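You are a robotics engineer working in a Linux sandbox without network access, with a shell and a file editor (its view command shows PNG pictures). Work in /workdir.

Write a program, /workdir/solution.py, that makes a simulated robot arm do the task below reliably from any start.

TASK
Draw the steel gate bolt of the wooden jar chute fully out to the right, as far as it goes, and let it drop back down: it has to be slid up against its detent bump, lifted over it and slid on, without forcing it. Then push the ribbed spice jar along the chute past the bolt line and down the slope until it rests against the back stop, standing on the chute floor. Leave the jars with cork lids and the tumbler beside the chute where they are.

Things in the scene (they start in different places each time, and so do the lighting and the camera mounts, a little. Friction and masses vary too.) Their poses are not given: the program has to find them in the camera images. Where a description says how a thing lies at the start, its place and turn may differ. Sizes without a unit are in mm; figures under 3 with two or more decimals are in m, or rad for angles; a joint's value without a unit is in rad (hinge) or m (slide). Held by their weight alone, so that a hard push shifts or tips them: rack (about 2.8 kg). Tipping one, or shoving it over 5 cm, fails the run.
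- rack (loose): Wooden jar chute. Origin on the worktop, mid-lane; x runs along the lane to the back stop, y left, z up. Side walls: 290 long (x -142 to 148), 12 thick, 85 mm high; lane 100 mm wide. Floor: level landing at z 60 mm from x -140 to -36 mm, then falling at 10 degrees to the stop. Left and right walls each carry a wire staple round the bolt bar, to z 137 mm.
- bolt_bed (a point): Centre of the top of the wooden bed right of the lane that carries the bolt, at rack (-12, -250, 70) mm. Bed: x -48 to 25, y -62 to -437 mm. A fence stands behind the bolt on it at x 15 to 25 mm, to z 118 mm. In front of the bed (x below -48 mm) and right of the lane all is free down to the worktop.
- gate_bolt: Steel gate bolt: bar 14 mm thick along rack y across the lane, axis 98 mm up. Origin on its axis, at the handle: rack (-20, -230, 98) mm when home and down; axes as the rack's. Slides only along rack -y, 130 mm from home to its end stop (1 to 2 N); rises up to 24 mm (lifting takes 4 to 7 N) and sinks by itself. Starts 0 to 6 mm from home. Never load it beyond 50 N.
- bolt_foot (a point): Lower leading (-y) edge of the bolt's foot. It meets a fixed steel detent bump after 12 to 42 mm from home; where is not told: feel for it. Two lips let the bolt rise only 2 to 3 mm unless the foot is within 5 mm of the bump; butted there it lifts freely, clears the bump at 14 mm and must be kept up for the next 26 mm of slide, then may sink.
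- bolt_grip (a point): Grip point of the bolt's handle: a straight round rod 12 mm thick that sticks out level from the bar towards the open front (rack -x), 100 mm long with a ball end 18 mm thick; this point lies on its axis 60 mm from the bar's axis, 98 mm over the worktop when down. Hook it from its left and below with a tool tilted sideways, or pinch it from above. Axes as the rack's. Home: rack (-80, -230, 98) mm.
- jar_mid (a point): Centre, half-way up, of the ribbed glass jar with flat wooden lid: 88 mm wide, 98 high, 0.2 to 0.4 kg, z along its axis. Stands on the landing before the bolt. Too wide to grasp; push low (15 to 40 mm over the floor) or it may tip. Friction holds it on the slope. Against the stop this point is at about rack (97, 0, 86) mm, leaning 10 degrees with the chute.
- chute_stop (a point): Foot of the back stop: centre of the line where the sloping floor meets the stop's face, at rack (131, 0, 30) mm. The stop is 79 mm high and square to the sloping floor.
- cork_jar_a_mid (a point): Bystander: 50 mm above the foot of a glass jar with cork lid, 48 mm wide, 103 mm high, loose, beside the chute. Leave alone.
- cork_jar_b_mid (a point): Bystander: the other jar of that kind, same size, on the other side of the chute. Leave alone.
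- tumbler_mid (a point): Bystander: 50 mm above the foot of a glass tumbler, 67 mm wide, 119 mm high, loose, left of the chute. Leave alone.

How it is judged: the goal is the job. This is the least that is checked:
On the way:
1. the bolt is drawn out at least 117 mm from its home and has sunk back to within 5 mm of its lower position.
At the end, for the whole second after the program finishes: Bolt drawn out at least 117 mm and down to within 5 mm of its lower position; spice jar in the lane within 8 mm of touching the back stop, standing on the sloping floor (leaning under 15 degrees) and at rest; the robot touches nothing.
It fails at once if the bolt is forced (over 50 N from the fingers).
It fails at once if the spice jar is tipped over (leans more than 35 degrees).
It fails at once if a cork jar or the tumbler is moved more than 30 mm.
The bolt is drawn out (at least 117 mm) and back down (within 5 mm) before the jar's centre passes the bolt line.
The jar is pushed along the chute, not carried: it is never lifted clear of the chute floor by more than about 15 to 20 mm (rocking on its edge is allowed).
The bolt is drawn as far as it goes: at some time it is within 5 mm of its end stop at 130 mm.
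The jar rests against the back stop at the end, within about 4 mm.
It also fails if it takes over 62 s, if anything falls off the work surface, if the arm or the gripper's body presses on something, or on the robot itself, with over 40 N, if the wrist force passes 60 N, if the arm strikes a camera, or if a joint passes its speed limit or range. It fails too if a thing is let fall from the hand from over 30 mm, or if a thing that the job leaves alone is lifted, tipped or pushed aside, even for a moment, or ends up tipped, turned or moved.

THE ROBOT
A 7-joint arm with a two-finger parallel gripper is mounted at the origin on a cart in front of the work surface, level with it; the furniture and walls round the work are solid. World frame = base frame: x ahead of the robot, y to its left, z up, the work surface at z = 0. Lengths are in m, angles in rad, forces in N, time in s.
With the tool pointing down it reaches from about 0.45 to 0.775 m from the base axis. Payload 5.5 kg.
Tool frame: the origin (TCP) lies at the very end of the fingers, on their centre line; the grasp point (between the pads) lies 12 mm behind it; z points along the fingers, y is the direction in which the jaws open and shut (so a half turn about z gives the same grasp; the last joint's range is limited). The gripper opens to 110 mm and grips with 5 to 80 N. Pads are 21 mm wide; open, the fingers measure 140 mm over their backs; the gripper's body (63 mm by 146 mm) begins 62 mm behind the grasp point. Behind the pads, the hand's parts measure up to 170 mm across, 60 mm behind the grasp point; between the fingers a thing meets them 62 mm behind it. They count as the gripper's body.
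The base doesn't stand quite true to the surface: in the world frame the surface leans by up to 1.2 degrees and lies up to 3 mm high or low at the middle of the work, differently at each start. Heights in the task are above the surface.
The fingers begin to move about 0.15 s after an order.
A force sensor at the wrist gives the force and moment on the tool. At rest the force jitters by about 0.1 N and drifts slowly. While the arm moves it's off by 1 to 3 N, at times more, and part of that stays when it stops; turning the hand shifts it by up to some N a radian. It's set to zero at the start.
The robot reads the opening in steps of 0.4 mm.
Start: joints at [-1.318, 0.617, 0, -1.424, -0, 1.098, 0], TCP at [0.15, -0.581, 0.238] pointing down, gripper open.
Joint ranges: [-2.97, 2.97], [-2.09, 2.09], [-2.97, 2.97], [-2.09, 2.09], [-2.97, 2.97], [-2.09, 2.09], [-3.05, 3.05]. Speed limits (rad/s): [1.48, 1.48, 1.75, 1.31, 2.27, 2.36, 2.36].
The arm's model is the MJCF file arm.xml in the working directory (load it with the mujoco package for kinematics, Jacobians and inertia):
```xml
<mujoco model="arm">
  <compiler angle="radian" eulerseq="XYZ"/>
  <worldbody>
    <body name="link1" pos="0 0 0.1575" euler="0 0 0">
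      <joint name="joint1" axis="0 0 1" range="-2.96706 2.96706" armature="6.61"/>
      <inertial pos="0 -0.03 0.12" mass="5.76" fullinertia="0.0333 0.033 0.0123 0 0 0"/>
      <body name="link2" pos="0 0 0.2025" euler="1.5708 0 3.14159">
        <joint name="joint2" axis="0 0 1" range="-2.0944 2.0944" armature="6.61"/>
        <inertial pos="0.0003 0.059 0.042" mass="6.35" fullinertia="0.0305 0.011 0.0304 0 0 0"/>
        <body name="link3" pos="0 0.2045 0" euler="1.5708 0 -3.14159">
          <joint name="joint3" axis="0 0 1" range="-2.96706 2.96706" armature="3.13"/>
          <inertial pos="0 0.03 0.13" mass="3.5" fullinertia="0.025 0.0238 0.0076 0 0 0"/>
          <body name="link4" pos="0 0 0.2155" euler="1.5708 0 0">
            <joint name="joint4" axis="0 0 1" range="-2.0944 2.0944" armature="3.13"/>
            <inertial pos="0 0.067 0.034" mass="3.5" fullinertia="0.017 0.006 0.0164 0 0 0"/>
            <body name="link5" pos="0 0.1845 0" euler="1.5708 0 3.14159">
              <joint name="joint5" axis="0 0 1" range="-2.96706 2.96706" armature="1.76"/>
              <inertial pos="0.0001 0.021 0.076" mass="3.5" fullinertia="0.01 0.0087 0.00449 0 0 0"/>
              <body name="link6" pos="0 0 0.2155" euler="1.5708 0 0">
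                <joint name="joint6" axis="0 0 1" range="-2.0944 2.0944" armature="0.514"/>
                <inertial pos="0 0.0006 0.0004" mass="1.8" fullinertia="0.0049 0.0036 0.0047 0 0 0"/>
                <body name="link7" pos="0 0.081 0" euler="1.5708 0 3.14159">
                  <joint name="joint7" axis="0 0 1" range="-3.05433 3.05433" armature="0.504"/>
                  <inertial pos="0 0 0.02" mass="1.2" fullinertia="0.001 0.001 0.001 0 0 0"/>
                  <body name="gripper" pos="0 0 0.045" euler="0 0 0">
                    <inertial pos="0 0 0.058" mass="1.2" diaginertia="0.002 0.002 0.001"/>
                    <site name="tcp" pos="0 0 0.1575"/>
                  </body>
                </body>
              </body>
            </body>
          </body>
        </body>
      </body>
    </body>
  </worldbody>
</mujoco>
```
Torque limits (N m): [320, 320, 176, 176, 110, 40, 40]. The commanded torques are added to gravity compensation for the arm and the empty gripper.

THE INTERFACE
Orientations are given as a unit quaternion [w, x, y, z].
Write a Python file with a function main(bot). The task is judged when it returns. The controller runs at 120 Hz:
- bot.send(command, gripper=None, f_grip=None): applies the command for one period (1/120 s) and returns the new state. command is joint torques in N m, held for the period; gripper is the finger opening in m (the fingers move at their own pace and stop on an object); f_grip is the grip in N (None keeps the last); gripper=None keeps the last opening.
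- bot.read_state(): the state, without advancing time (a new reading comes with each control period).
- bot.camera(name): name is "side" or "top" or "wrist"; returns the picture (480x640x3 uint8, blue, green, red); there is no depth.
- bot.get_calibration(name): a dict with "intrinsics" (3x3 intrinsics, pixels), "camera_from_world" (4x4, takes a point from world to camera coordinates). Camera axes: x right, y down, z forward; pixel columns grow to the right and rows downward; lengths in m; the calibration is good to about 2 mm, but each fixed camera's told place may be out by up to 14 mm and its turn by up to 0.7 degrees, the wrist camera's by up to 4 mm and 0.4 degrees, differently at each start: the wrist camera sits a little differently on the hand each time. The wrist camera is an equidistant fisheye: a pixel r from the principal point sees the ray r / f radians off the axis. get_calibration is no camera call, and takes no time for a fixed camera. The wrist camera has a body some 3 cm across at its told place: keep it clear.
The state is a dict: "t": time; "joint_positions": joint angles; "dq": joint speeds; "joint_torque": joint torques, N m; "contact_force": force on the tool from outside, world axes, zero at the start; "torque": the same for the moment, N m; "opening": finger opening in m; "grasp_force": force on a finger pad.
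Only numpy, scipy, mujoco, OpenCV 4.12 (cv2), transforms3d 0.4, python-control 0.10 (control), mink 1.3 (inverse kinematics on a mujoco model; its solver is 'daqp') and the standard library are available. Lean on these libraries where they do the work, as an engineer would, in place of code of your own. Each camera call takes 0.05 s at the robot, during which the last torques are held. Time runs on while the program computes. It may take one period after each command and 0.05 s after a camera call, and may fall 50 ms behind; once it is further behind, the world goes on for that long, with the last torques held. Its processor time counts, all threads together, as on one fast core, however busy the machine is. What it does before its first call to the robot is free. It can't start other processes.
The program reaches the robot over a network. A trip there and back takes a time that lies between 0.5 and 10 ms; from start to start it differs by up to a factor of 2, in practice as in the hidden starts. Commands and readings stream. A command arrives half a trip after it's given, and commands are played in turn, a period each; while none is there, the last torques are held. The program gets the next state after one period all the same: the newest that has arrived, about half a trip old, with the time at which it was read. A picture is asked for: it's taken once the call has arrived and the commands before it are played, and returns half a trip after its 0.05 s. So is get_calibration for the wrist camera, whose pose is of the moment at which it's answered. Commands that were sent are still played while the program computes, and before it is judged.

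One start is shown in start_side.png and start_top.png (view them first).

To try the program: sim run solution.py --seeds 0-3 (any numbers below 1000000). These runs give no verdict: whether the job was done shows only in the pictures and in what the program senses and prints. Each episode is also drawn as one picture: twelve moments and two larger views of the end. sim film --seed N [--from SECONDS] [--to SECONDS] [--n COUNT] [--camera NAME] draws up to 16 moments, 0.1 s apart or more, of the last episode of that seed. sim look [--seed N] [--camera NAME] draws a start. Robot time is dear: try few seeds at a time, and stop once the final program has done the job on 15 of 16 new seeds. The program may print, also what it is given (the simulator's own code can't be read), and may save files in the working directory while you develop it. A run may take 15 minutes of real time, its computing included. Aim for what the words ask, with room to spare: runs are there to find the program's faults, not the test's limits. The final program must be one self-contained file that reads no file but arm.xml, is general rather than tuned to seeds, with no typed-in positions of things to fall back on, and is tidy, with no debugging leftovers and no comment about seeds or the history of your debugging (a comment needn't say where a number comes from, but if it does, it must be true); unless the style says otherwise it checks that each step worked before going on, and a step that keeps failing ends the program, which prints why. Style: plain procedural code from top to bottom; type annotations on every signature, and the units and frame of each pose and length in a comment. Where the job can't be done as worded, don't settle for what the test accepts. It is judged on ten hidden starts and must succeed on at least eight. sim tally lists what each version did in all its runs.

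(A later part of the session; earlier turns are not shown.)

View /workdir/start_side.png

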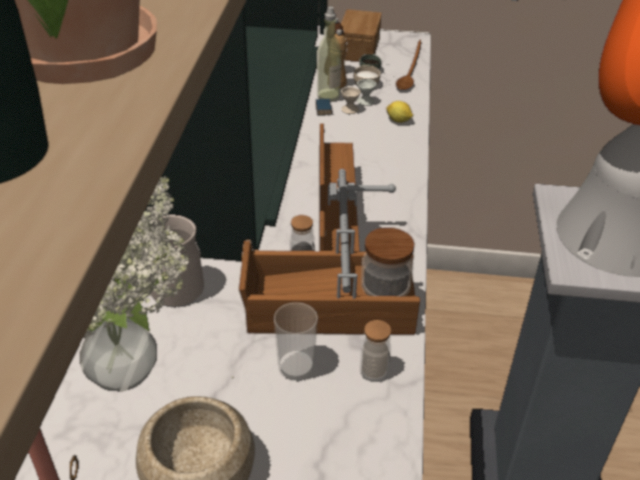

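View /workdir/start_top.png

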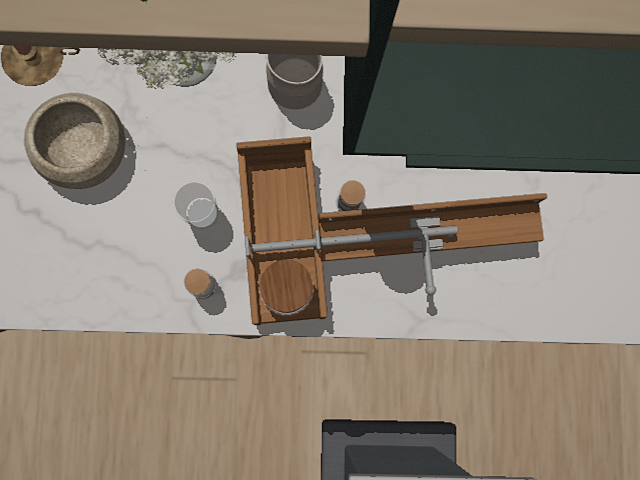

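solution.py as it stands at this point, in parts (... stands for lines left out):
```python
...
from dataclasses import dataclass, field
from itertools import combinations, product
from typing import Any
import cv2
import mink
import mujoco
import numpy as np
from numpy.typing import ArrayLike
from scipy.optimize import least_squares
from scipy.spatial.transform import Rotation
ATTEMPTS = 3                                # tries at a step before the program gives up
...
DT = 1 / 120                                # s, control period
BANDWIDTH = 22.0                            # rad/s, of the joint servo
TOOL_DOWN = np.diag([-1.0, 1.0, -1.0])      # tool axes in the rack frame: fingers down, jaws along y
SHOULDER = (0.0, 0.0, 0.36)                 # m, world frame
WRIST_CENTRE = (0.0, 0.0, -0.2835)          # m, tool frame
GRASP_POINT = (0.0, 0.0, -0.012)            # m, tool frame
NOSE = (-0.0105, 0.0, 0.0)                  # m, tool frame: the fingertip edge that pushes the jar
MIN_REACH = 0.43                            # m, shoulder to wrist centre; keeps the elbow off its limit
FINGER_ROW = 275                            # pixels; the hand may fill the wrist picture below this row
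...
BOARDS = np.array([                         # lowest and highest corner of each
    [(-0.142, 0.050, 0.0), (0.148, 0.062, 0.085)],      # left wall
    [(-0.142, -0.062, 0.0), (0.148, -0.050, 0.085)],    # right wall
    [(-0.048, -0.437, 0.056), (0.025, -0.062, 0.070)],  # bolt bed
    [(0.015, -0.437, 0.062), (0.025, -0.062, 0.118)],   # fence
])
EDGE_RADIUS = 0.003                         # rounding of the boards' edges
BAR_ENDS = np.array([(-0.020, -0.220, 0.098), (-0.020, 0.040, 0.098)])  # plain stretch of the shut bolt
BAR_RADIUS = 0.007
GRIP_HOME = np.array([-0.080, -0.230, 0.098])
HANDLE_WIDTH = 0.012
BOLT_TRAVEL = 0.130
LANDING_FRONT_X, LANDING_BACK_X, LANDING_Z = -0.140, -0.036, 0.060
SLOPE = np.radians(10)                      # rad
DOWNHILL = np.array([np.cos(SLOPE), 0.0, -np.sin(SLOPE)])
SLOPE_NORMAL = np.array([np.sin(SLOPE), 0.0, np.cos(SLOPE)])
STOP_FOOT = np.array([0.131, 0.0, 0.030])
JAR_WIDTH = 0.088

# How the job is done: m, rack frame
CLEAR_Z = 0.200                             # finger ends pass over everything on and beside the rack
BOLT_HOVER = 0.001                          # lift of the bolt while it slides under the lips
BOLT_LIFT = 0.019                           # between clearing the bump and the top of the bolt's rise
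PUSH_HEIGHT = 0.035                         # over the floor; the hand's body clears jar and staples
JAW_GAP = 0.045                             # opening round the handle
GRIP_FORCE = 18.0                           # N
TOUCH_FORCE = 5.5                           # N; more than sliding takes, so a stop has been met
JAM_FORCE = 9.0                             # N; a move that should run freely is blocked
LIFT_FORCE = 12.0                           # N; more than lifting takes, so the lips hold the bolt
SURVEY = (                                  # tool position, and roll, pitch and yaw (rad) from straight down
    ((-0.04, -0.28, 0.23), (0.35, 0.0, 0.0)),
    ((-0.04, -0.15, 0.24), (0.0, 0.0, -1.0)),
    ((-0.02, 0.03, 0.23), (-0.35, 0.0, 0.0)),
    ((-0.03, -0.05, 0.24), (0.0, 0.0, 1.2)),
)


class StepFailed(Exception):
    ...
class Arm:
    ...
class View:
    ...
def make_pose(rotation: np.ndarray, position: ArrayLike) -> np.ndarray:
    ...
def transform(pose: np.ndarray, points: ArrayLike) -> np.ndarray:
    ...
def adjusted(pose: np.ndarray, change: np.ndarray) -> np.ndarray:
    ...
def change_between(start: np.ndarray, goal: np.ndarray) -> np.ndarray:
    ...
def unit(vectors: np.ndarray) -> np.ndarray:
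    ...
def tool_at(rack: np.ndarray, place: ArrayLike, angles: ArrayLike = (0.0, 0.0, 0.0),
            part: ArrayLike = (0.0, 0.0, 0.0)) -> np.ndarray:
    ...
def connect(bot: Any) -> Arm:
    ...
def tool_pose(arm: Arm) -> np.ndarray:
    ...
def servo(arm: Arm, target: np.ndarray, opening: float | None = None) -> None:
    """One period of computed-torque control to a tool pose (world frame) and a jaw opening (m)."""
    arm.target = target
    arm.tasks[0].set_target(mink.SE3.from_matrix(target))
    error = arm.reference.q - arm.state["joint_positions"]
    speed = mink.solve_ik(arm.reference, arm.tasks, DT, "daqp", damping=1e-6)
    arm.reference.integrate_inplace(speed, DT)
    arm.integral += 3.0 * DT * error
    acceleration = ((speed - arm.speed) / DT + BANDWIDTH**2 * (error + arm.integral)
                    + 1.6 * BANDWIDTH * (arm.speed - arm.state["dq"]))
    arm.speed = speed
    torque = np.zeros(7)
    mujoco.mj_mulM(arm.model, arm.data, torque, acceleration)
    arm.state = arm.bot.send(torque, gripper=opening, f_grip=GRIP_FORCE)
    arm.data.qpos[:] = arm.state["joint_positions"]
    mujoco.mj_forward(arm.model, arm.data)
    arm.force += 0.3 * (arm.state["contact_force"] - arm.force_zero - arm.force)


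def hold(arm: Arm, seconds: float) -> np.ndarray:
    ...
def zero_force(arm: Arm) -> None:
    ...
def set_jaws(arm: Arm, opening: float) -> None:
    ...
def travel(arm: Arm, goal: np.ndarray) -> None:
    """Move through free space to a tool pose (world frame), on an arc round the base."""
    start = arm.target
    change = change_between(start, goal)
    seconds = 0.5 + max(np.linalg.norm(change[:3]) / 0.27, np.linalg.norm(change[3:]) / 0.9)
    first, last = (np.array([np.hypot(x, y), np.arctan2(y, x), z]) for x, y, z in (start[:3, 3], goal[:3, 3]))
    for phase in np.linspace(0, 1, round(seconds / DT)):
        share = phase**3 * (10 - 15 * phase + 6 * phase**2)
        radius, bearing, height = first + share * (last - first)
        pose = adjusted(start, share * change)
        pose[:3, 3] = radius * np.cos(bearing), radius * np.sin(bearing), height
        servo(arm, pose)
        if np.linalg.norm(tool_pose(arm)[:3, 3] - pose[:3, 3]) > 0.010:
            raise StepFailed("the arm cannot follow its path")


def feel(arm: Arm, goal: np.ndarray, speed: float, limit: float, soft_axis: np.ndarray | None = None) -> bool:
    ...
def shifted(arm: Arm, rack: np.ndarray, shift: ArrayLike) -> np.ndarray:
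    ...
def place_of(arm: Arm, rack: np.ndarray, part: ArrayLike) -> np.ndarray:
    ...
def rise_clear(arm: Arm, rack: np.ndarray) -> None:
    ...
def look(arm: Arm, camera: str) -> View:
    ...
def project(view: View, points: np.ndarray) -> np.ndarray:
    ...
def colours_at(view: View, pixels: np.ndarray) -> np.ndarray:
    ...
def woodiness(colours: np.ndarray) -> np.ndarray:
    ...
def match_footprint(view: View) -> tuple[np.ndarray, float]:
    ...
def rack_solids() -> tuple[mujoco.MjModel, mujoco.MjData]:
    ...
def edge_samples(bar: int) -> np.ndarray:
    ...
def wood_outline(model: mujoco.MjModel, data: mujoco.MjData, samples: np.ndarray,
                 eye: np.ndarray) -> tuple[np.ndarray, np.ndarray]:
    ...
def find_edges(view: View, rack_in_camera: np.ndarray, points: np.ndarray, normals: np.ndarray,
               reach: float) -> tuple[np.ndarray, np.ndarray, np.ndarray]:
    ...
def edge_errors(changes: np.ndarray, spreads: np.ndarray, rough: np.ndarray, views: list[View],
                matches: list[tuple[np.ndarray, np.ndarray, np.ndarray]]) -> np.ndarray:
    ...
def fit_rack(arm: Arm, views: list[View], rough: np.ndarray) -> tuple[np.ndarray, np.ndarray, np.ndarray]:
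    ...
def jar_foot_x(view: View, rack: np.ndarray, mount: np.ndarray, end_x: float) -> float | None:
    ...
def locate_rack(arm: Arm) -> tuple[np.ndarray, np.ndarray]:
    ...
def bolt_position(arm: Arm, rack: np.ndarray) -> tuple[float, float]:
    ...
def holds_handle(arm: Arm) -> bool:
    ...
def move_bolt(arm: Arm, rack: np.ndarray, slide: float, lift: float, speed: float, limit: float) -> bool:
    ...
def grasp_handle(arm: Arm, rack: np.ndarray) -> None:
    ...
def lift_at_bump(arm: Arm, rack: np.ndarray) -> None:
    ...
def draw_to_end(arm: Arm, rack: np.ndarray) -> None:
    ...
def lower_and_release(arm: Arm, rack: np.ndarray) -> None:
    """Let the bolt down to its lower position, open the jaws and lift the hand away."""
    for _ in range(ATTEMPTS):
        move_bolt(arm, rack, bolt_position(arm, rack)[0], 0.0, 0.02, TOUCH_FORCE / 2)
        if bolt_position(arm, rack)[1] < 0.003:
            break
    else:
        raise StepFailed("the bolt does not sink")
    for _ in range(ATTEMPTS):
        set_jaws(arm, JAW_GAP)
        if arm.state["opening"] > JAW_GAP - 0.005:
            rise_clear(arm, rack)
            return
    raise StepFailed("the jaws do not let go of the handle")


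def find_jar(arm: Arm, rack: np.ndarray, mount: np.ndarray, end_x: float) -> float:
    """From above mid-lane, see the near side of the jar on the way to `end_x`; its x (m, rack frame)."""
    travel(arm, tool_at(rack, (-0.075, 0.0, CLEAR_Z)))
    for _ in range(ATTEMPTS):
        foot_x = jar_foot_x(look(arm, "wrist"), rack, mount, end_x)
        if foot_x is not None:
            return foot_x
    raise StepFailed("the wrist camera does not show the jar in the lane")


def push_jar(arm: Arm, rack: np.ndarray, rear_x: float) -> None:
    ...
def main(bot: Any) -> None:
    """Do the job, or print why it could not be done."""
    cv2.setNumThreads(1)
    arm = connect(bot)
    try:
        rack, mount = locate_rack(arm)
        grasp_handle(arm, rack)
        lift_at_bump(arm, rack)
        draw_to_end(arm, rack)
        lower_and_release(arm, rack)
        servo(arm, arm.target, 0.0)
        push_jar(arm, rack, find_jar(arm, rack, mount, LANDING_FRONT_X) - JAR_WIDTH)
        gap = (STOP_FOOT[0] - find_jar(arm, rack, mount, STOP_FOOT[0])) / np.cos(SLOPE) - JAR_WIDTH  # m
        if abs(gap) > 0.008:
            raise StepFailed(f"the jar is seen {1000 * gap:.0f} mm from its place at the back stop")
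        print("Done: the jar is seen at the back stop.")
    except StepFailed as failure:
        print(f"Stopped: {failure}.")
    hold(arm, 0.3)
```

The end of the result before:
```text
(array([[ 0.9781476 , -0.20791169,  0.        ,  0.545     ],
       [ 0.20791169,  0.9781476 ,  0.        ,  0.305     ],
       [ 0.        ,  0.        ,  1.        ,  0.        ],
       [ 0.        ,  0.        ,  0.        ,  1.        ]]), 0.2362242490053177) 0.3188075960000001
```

```bash
cd /workdir; cat solution.py devtail.py > dev.py; sim run dev.py --seeds 1
```

```text
seed 1: ran (44.76 s, 0.17 s of it while the program computed)
  peaks (forces smoothed over 0.04 s; joint_speed as a share of its limit): {'wrist_N': 7.27, 'joint_speed': 0.78}
  printed:
    fit [547.21 285.1    0.28] chg [ -1.97 -19.92   0.28] [-0.07  1.29 -0.04] cam [ 1.9  -1.06 -1.2 ] 522 0.96 0.28
    Bolt lifted at the bump, 21.6 mm from home.
    Bolt at its end stop, 130.4 mm from home.
    foot -0.04164874551971326
    Back stop felt +2.1 mm from where it was expected.
    foot 0.050191570881226055
    Done: the jar is seen at the back stop.
    data/r_5472_2851.pkl qmax [1.32 0.94 0.   2.04 0.36 1.33 1.06] halts [0, 0, 1, 0, 0, 0, 1, 0, 0, 0, 0, 0, 1]
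seed 1 drawn, picture: /workdir/pics/film_3_1.png
1 run
```

View /workdir/pics/film_3_1.png

```bash
cd /workdir; cat > plot.py <<'E'
import sys,pickle,numpy as np,cv2
import matplotlib;matplotlib.use('Agg');import matplotlib.pyplot as P
fs=sys.argv[1:];fig,ax=P.subplots(len(fs),1,figsize=(18,max(6,3.2*len(fs))),squeeze=False);ims=[]
for f,a in zip(fs,ax[:,0]):
    D=pickle.load(open(f,'rb'));L=D['log'];R=D['rack'];L=L[D['ev'][0][0]:]
    a.plot(L[:,0],L[:,7:10]@R[:3,:3],lw=.8);a.plot(L[:,0],L[:,11]/4,'k',lw=.5);a.grid();a.set_title(f)
    b=a.twinx();b.plot(L[:,0],(L[:,4:7]-R[:3,3])@R[:3,:3]*1e3,'--',lw=.8)
    ims.append(np.vstack([v[0][:380] for v in D['views'][-2:]]))
P.tight_layout();P.savefig('p.png',dpi=90);cv2.imwrite('m.png',np.hstack([i[:,130:510] if len(ims)>2 else i for i in ims]))
E
python plot.py data/r_5472_2851.pkl; sim film --seed 1 --from 32 --to 43 --n 12 --camera side
```

View /workdir/p.png

View /workdir/m.png

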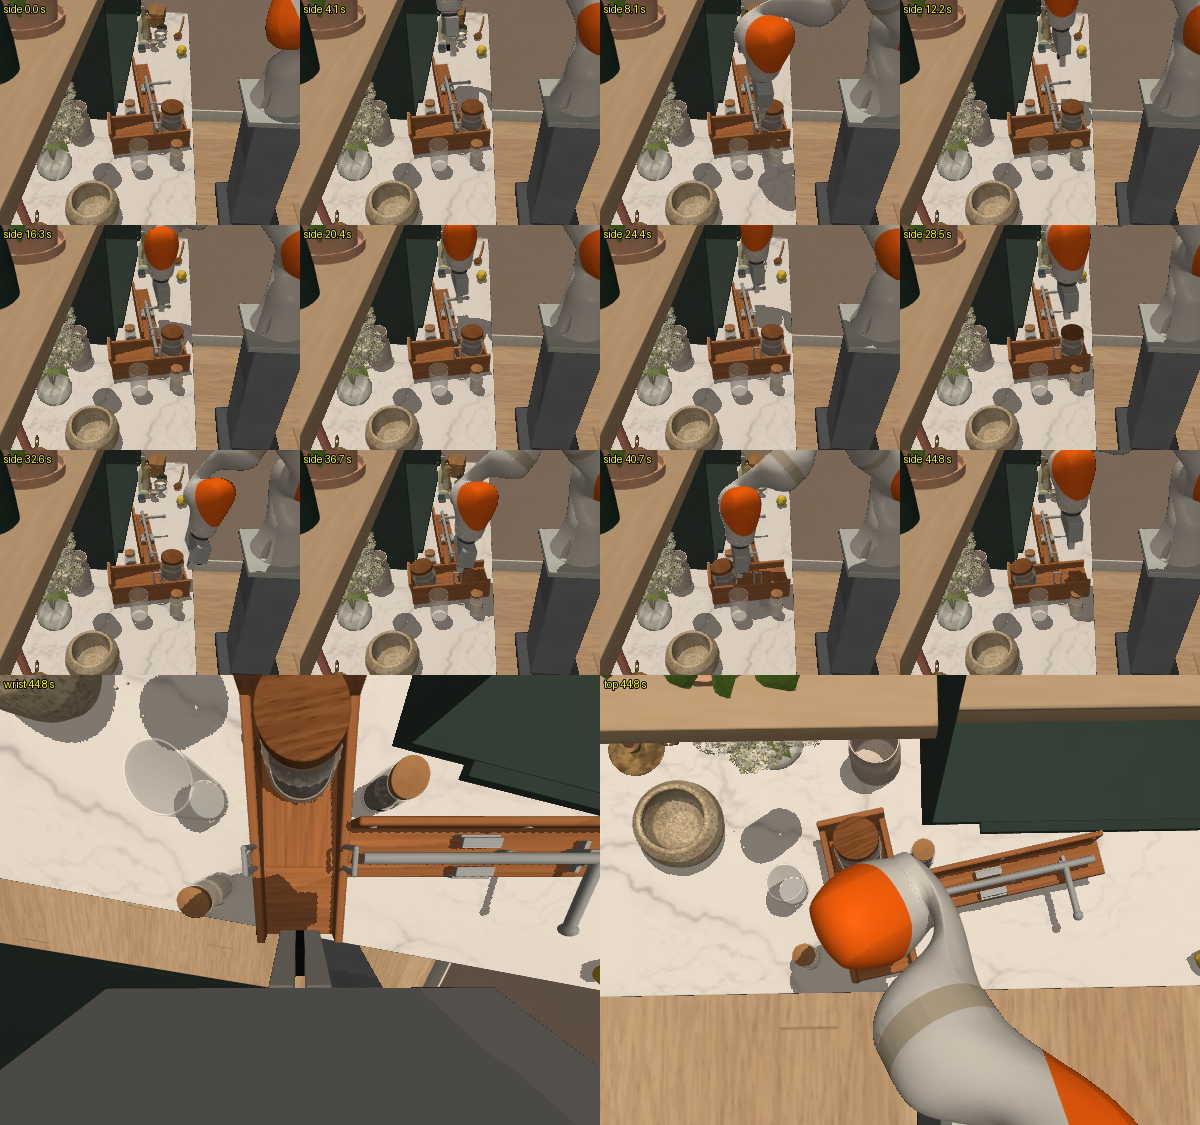

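```text
picture: /workdir/pics/part_0_1.png
```

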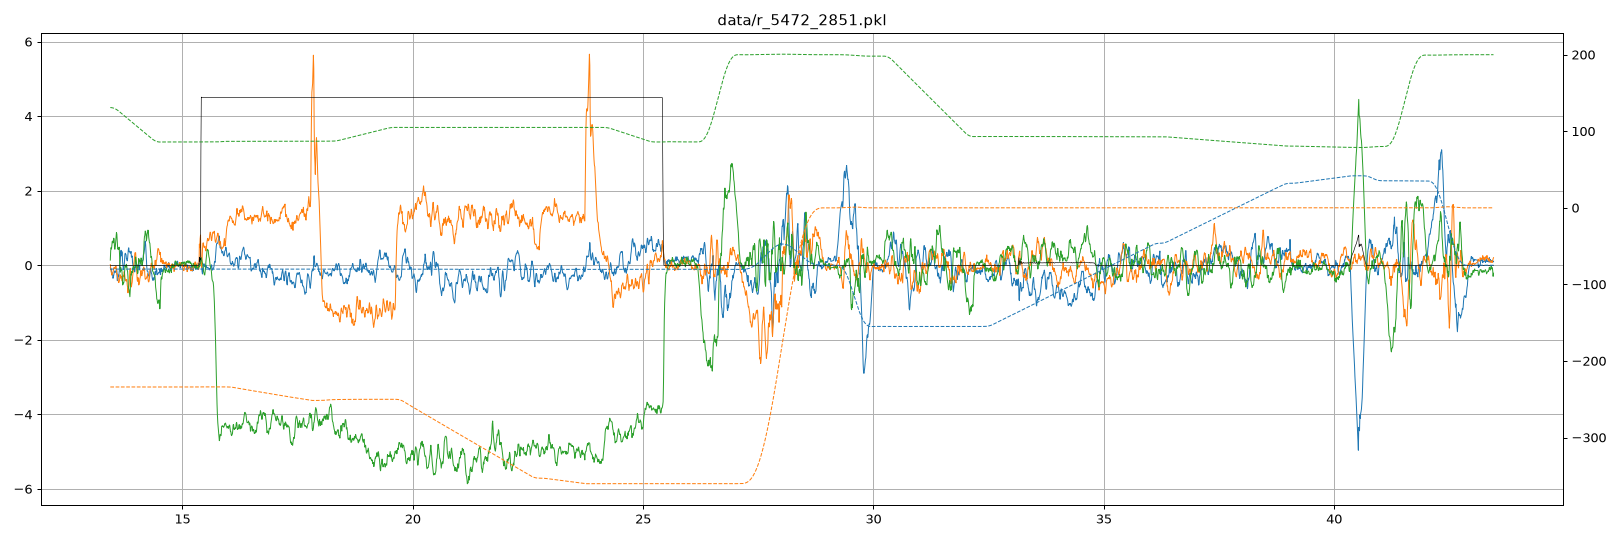

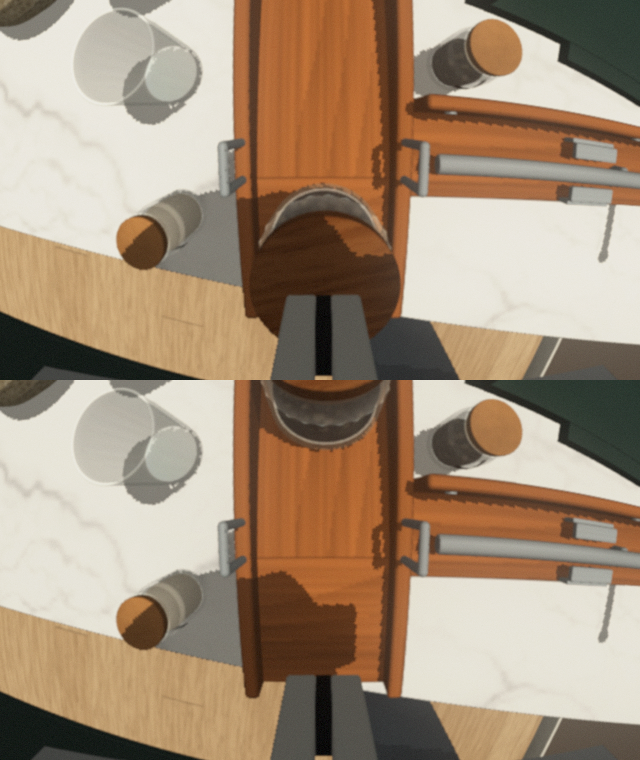

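```bash
cd /workdir; f=$(sim film --seed 1 --from 34.5 --to 37.5 --n 16 --camera side | awk '{print $2}'); cp $f f.png; echo $f; f=$(sim film --seed 1 --from 34.5 --to 37.5 --n 16 --camera wrist | awk '{print $2}'); cp $f g.png
```

View /workdir/f.png

View /workdir/g.png

```text
/workdir/pics/part_1_1.png
```

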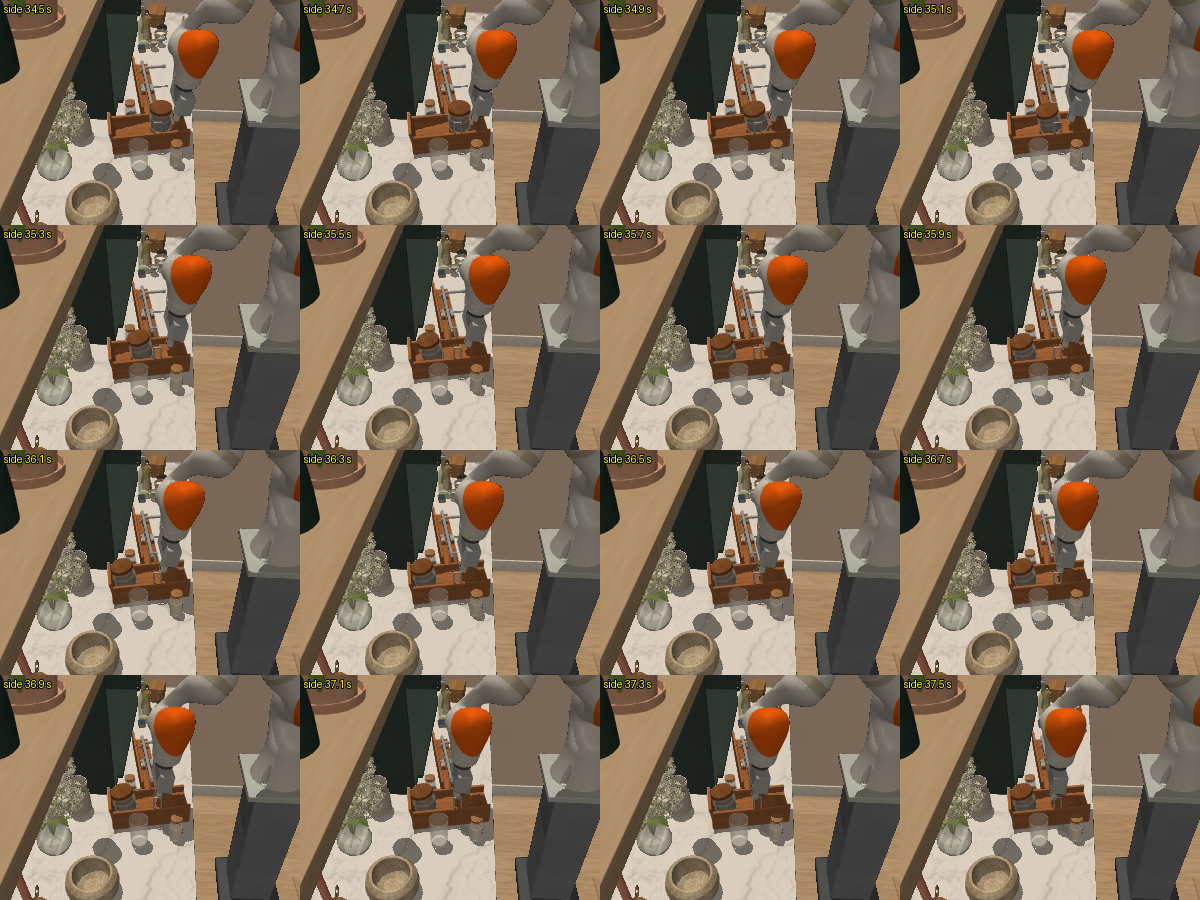

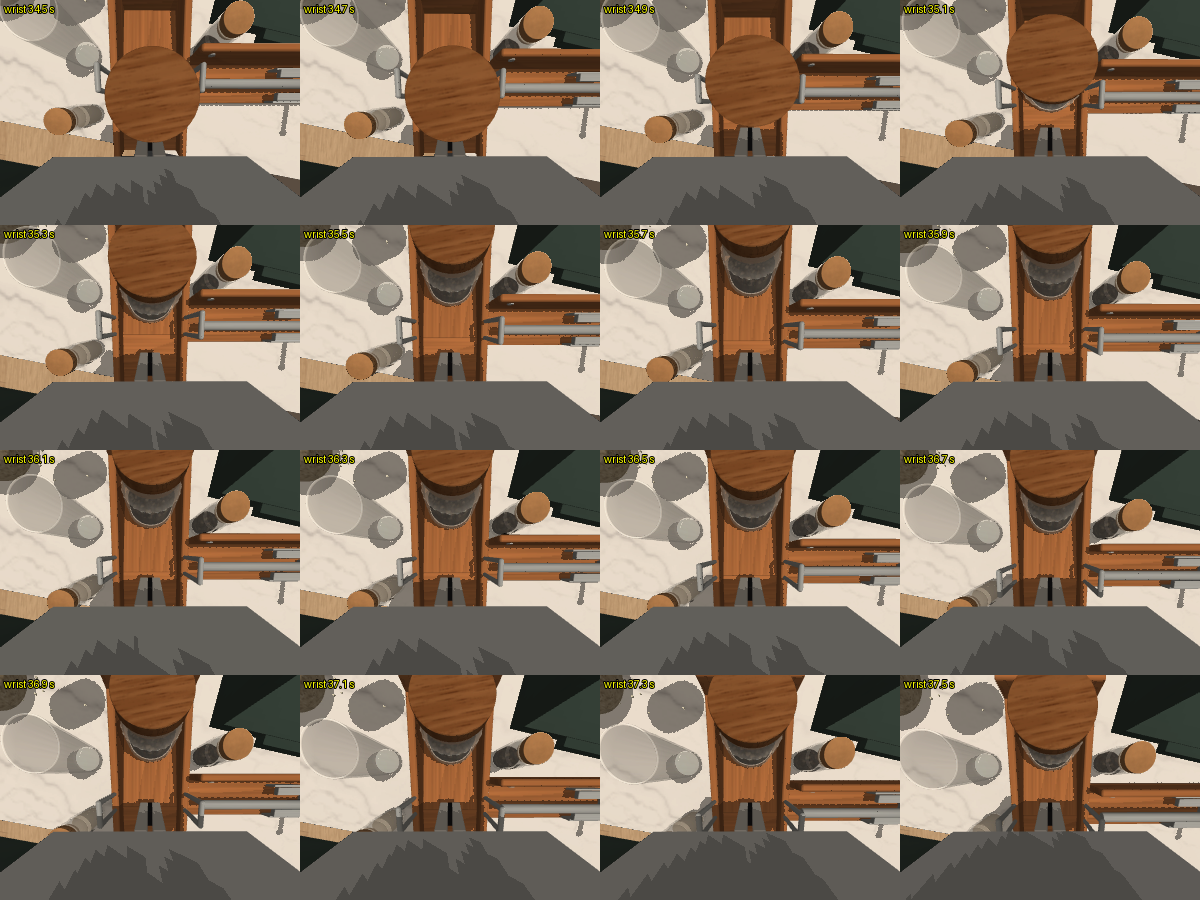

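```bash
cd /workdir; sim run dev.py --seeds 11,20,25 ; cat > chk.py <<'E'
from solution import *
import sys,pickle
np.set_printoptions(precision=1,suppress=True,linewidth=200)
m,d=rack_solids();E=edge_samples(7);E=E[E[:,7]!=7]
for f in sys.argv[1:]:
    D=pickle.load(open(f,'rb'));R=D['rack'];L=D['log'];out=[]
    for v in D['views'][-2:]:
        v=View(v[0].astype(np.float32),*v[1:]);C=np.linalg.inv(adjusted(v.pose,D['mount']))@R
        M=[find_edges(v,C,*wood_outline(m,d,E,np.linalg.inv(C)[:3,3]),10)]
        r=least_squares(lambda x:edge_errors(np.r_[x[0],x[1],0,0,0,x[2],D['mount']],np.ones(12),R,[v],M),np.zeros(3),loss='cauchy',x_scale=.001);out.append(r.x*1e3)
    P=(L[:,4:7]-R[:3,3])@R[:3,:3]*1e3;F=L[:,7:10]@R[:3,:3]
    pk=[]
    for a,b,h in D['ev']:
        u=unit(P[b-1]-P[a]) if b>a else 0
        pk.append((-F[a:b+(12 if h else 0)]@u).max() if b>a else 0)
    a,b,_=D['ev'][-3];i=a+np.argmax(L[a:b,11]>.05)
    print(f,'rack shift mm,mm,mrad',*out,'touch',(P[i,0]+10.4).round(1),'peaks',np.array(pk))
E
python chk.py data/r_*; python plot.py $(ls -tr data/r_* | tail -3)
```

View /workdir/p.png

View /workdir/m.png

```text
seed 11: ran (44.31 s, 0.15 s of it while the program computed)
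  peaks (forces smoothed over 0.04 s; joint_speed as a share of its limit): {'wrist_N': 7.11, 'joint_speed': 0.87}
  printed:
    fit [537.28 299.81  -3.52] chg [12.28  0.23 -3.52] [-0.48  0.02 -0.34] cam [-0.68 -1.91 -3.01] 558 0.94 0.25
    Bolt lifted at the bump, 16.5 mm from home.
    Bolt at its end stop, 130.1 mm from home.
    foot -0.04967741935483871
    Back stop felt +2.0 mm from where it was expected.
    foot 0.04968965517241379
    Done: the jar is seen at the back stop.
    data/r_5372_2998.pkl qmax [1.32 0.92 0.   1.99 0.42 1.41 1.34] halts [0, 0, 1, 0, 0, 0, 1, 0, 0, 0, 0, 0, 1]
seed 20: ran (45.12 s, 0.17 s of it while the program computed)
  peaks (forces smoothed over 0.04 s; joint_speed as a share of its limit): {'wrist_N': 7.41, 'joint_speed': 0.8}
  printed:
    fit [541.97 296.62  -0.57] chg [-1.8  11.87 -0.57] [-1.11 -0.77 -0.65] cam [-0.68  0.65 -0.05] 545 0.97 0.23
    Bolt lifted at the bump, 24.6 mm from home.
    Bolt at its end stop, 130.5 mm from home.
    foot -0.04917562724014337
    Back stop felt +2.4 mm from where it was expected.
    foot 0.04918773946360153
    Done: the jar is seen at the back stop.
    data/r_5419_2966.pkl qmax [1.32 0.92 0.   2.04 0.38 1.35 1.14] halts [0, 0, 1, 0, 0, 0, 1, 0, 0, 0, 0, 0, 1]
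seed 25: ran (43.74 s, 0.14 s of it while the program computed)
  peaks (forces smoothed over 0.04 s; joint_speed as a share of its limit): {'wrist_N': 7.21, 'joint_speed': 0.83}
  printed:
    fit [538.15 257.8    0.66] chg [3.25 2.69 0.66] [-0.51  1.02  0.93] cam [ 2.09 -2.13 -1.43] 544 0.96 0.22
    Bolt lifted at the bump, 12.5 mm from home.
    Bolt at its end stop, 130.6 mm from home.
    foot -0.038136200716845876
    Back stop felt +2.6 mm from where it was expected.
    foot 0.04918773946360153
    Done: the jar is seen at the back stop.
    data/r_5381_2578.pkl qmax [1.32 0.9  0.   2.03 0.38 1.33 1.17] halts [0, 0, 1, 0, 0, 0, 1, 0, 0, 0, 0, 0, 1]
seed 11 drawn, picture: /workdir/pics/film_6_11.png
seed 20 drawn, picture: /workdir/pics/film_6_20.png
seed 25 drawn, picture: /workdir/pics/film_6_25.png
3 run
data/r_5372_2998.pkl rack shift mm,mm,mrad [ 0.1  0.3 -0.3] [ 0.   0.3 -0.2] touch -134.2 peaks [ 0.7  4.3  5.7  1.4  5.8  2.3  5.5  0.3 -4.   0.9  1.4  0.7  5.6]
data/r_5381_2578.pkl rack shift mm,mm,mrad [ 0.1 -0.2  1.3] [ 0.6 -0.2  0.6] touch -123.3 peaks [ 0.8  4.3  5.8  1.4  5.5  2.1  5.6  3.5 -3.8  0.9  0.9  0.7  5.6]
data/r_5419_2966.pkl rack shift mm,mm,mrad [ 0.6 -0.2 -1.2] [ 0.6 -0.2 -0.7] touch -133.7 peaks [ 1.   4.6  5.6  1.5  5.7  2.3  5.9  2.1 -4.   1.4  1.2  1.3  5.6]
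data/r_5472_2851.pkl rack shift mm,mm,mrad [0.1 0.1 0.3] [ 0.3  0.2 -0.3] touch -125.2 peaks [ 0.9  4.7  5.7  1.3  5.5  2.1  5.7  3.8 -3.7  1.1  1.1  0.6  5.6]
```

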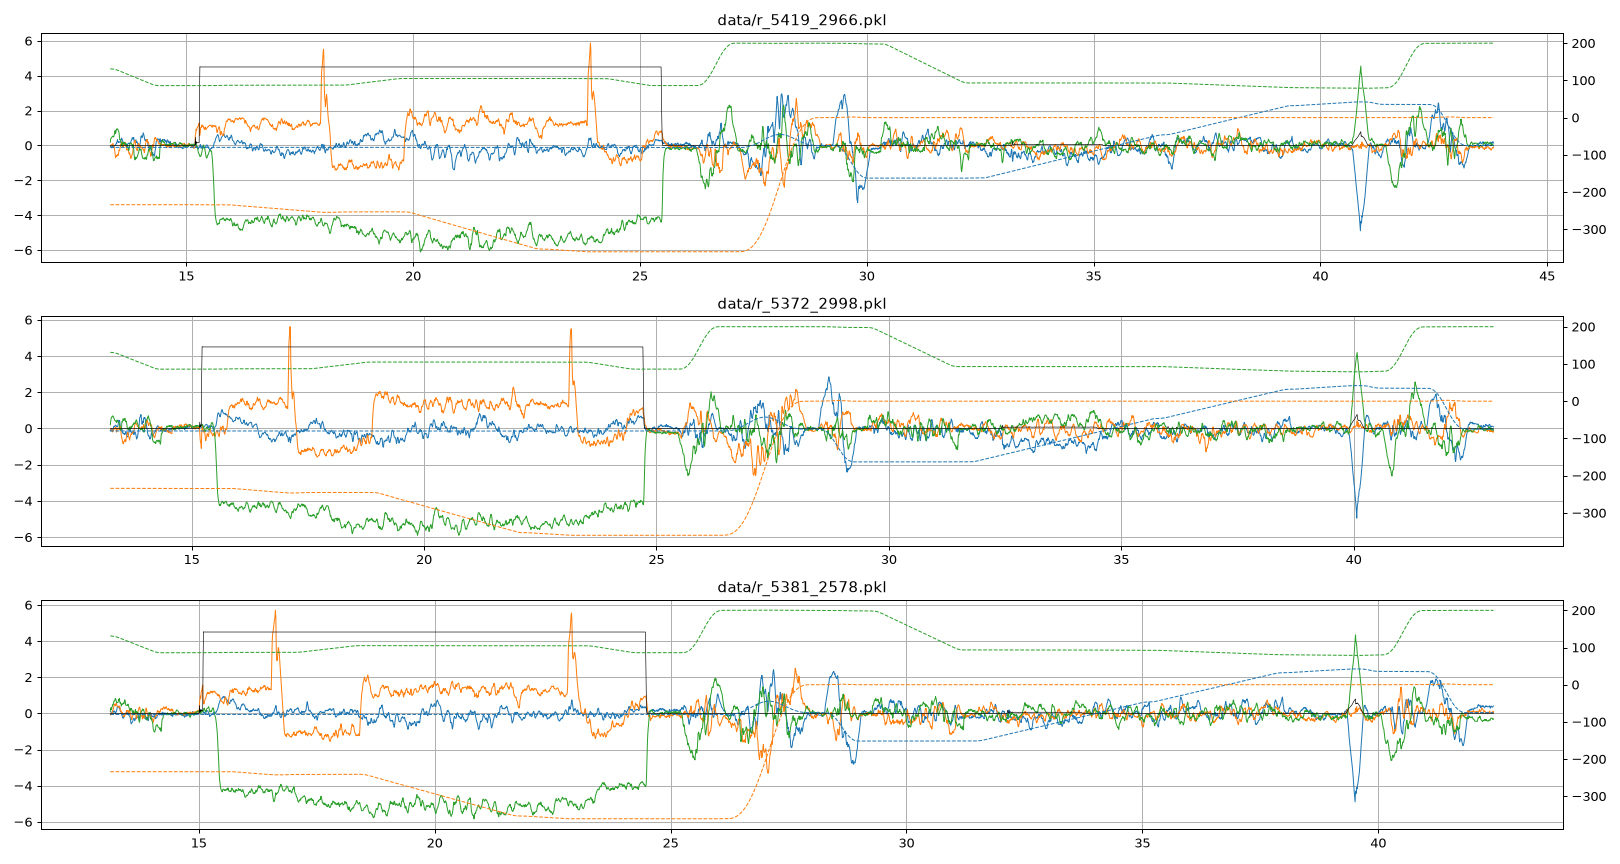

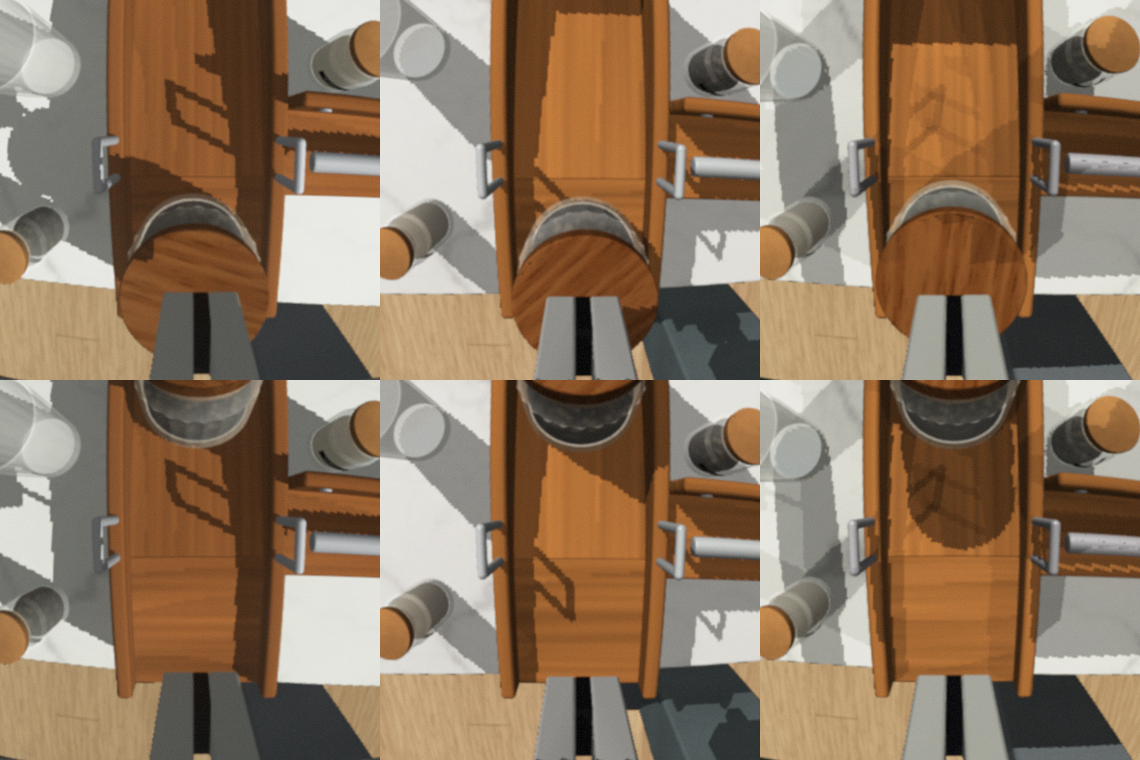

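```bash
cd /workdir; python - <<'E'
s=open('solution.py').read()
def rep(a,b):
    global s
    assert s.count(a)==1,a
    s=s.replace(a,b)
rep("JAR_WIDTH = 0.088\n","JAR_WIDTH = 0.088\nJAR_FOOT_INSET = 0.004                      # the visible rim of the jar's foot lies inside its widest part\n")
rep("((-0.04, -0.28, 0.23), (0.35","((-0.075, -0.28, 0.23), (0.35")
rep("((-0.04, -0.15, 0.24), (0.0","((-0.05, -0.15, 0.24), (0.0")
rep("SURVEY = (  ","COLLISION_FORCE = 25.0                      # N; a move through free space has hit something\nSURVEY = (  ")
rep("/ 0.27,","/ 0.21,")
rep("""    acceleration = ((speed - arm.speed) / DT + BANDWIDTH**2""","""    acceleration = (np.clip((speed - arm.speed) / DT, -8, 8) + BANDWIDTH**2""")
rep("""        if np.linalg.norm(tool_pose(arm)[:3, 3] - pose[:3, 3]) > 0.010:
""","""        if np.linalg.norm(arm.force) > COLLISION_FORCE:
            raise StepFailed("the hand has run into something")
        if np.linalg.norm(tool_pose(arm)[:3, 3] - pose[:3, 3]) > 0.010:
""")
rep('''"""Let the bolt down to its lower position, open''','''"""Let the bolt down until the bed is felt to carry it, open''')
rep("""        move_bolt(arm, rack, bolt_position(arm, rack)[0], 0.0, 0.02, TOUCH_FORCE / 2)
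        if bolt_position(arm, rack)[1] < 0.003:
""","""        landed = move_bolt(arm, rack, bolt_position(arm, rack)[0], -0.003, 0.012, 1.0)
        if landed and bolt_position(arm, rack)[1] < 0.002:
""")
rep("            return foot_x\n","            return foot_x - np.sign(end_x) * JAR_FOOT_INSET\n")
rep("""        if abs(gap) > 0.008:""","""        if abs(gap) > 0.004:""")
rep('''print("Done: the jar is seen at the back stop.")''','''print(f"Done: the gap seen between jar and back stop is {1000 * gap:.1f} mm.")''')
open('solution.py','w').write(s)
E
sim run solution.py --seeds 1000-1003
```

```text
seed 1000: ran (47.48 s, 0.14 s of it while the program computed)
  peaks (forces smoothed over 0.04 s; joint_speed as a share of its limit): {'wrist_N': 6.98, 'joint_speed': 0.86}
  printed:
    Bolt lifted at the bump, 28.4 mm from home.
    Bolt at its end stop, 130.8 mm from home.
    Back stop felt +2.5 mm from where it was expected.
    Done: the gap seen between jar and back stop is -2.9 mm.
seed 1001: ran (46.3 s, 0.2 s of it while the program computed)
  peaks (forces smoothed over 0.04 s; joint_speed as a share of its limit): {'wrist_N': 7.3, 'joint_speed': 0.79}
  printed:
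    Bolt lifted at the bump, 14.7 mm from home.
    Bolt at its end stop, 130.6 mm from home.
    Back stop felt +2.9 mm from where it was expected.
    Done: the gap seen between jar and back stop is -1.4 mm.
seed 1002: ran (46.65 s, 0.1 s of it while the program computed)
  peaks (forces smoothed over 0.04 s; joint_speed as a share of its limit): {'wrist_N': 7.05, 'joint_speed': 0.83}
  printed:
    Bolt lifted at the bump, 22.5 mm from home.
    Bolt at its end stop, 130.5 mm from home.
    Back stop felt +2.1 mm from where it was expected.
    Done: the gap seen between jar and back stop is -1.4 mm.
seed 1003: ran (47.7 s, 0.12 s of it while the program computed)
  peaks (forces smoothed over 0.04 s; joint_speed as a share of its limit): {'wrist_N': 7.14, 'joint_speed': 0.82}
  printed:
    Bolt lifted at the bump, 35.0 mm from home.
    Bolt at its end stop, 130.6 mm from home.
    Back stop felt +2.0 mm from where it was expected.
    Done: the gap seen between jar and back stop is -1.4 mm.
seed 1000 drawn, picture: /workdir/pics/film_10_1000.png
seed 1001 drawn, picture: /workdir/pics/film_10_1001.png
seed 1002 drawn, picture: /workdir/pics/film_10_1002.png
seed 1003 drawn, picture: /workdir/pics/film_10_1003.png
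4 run
```

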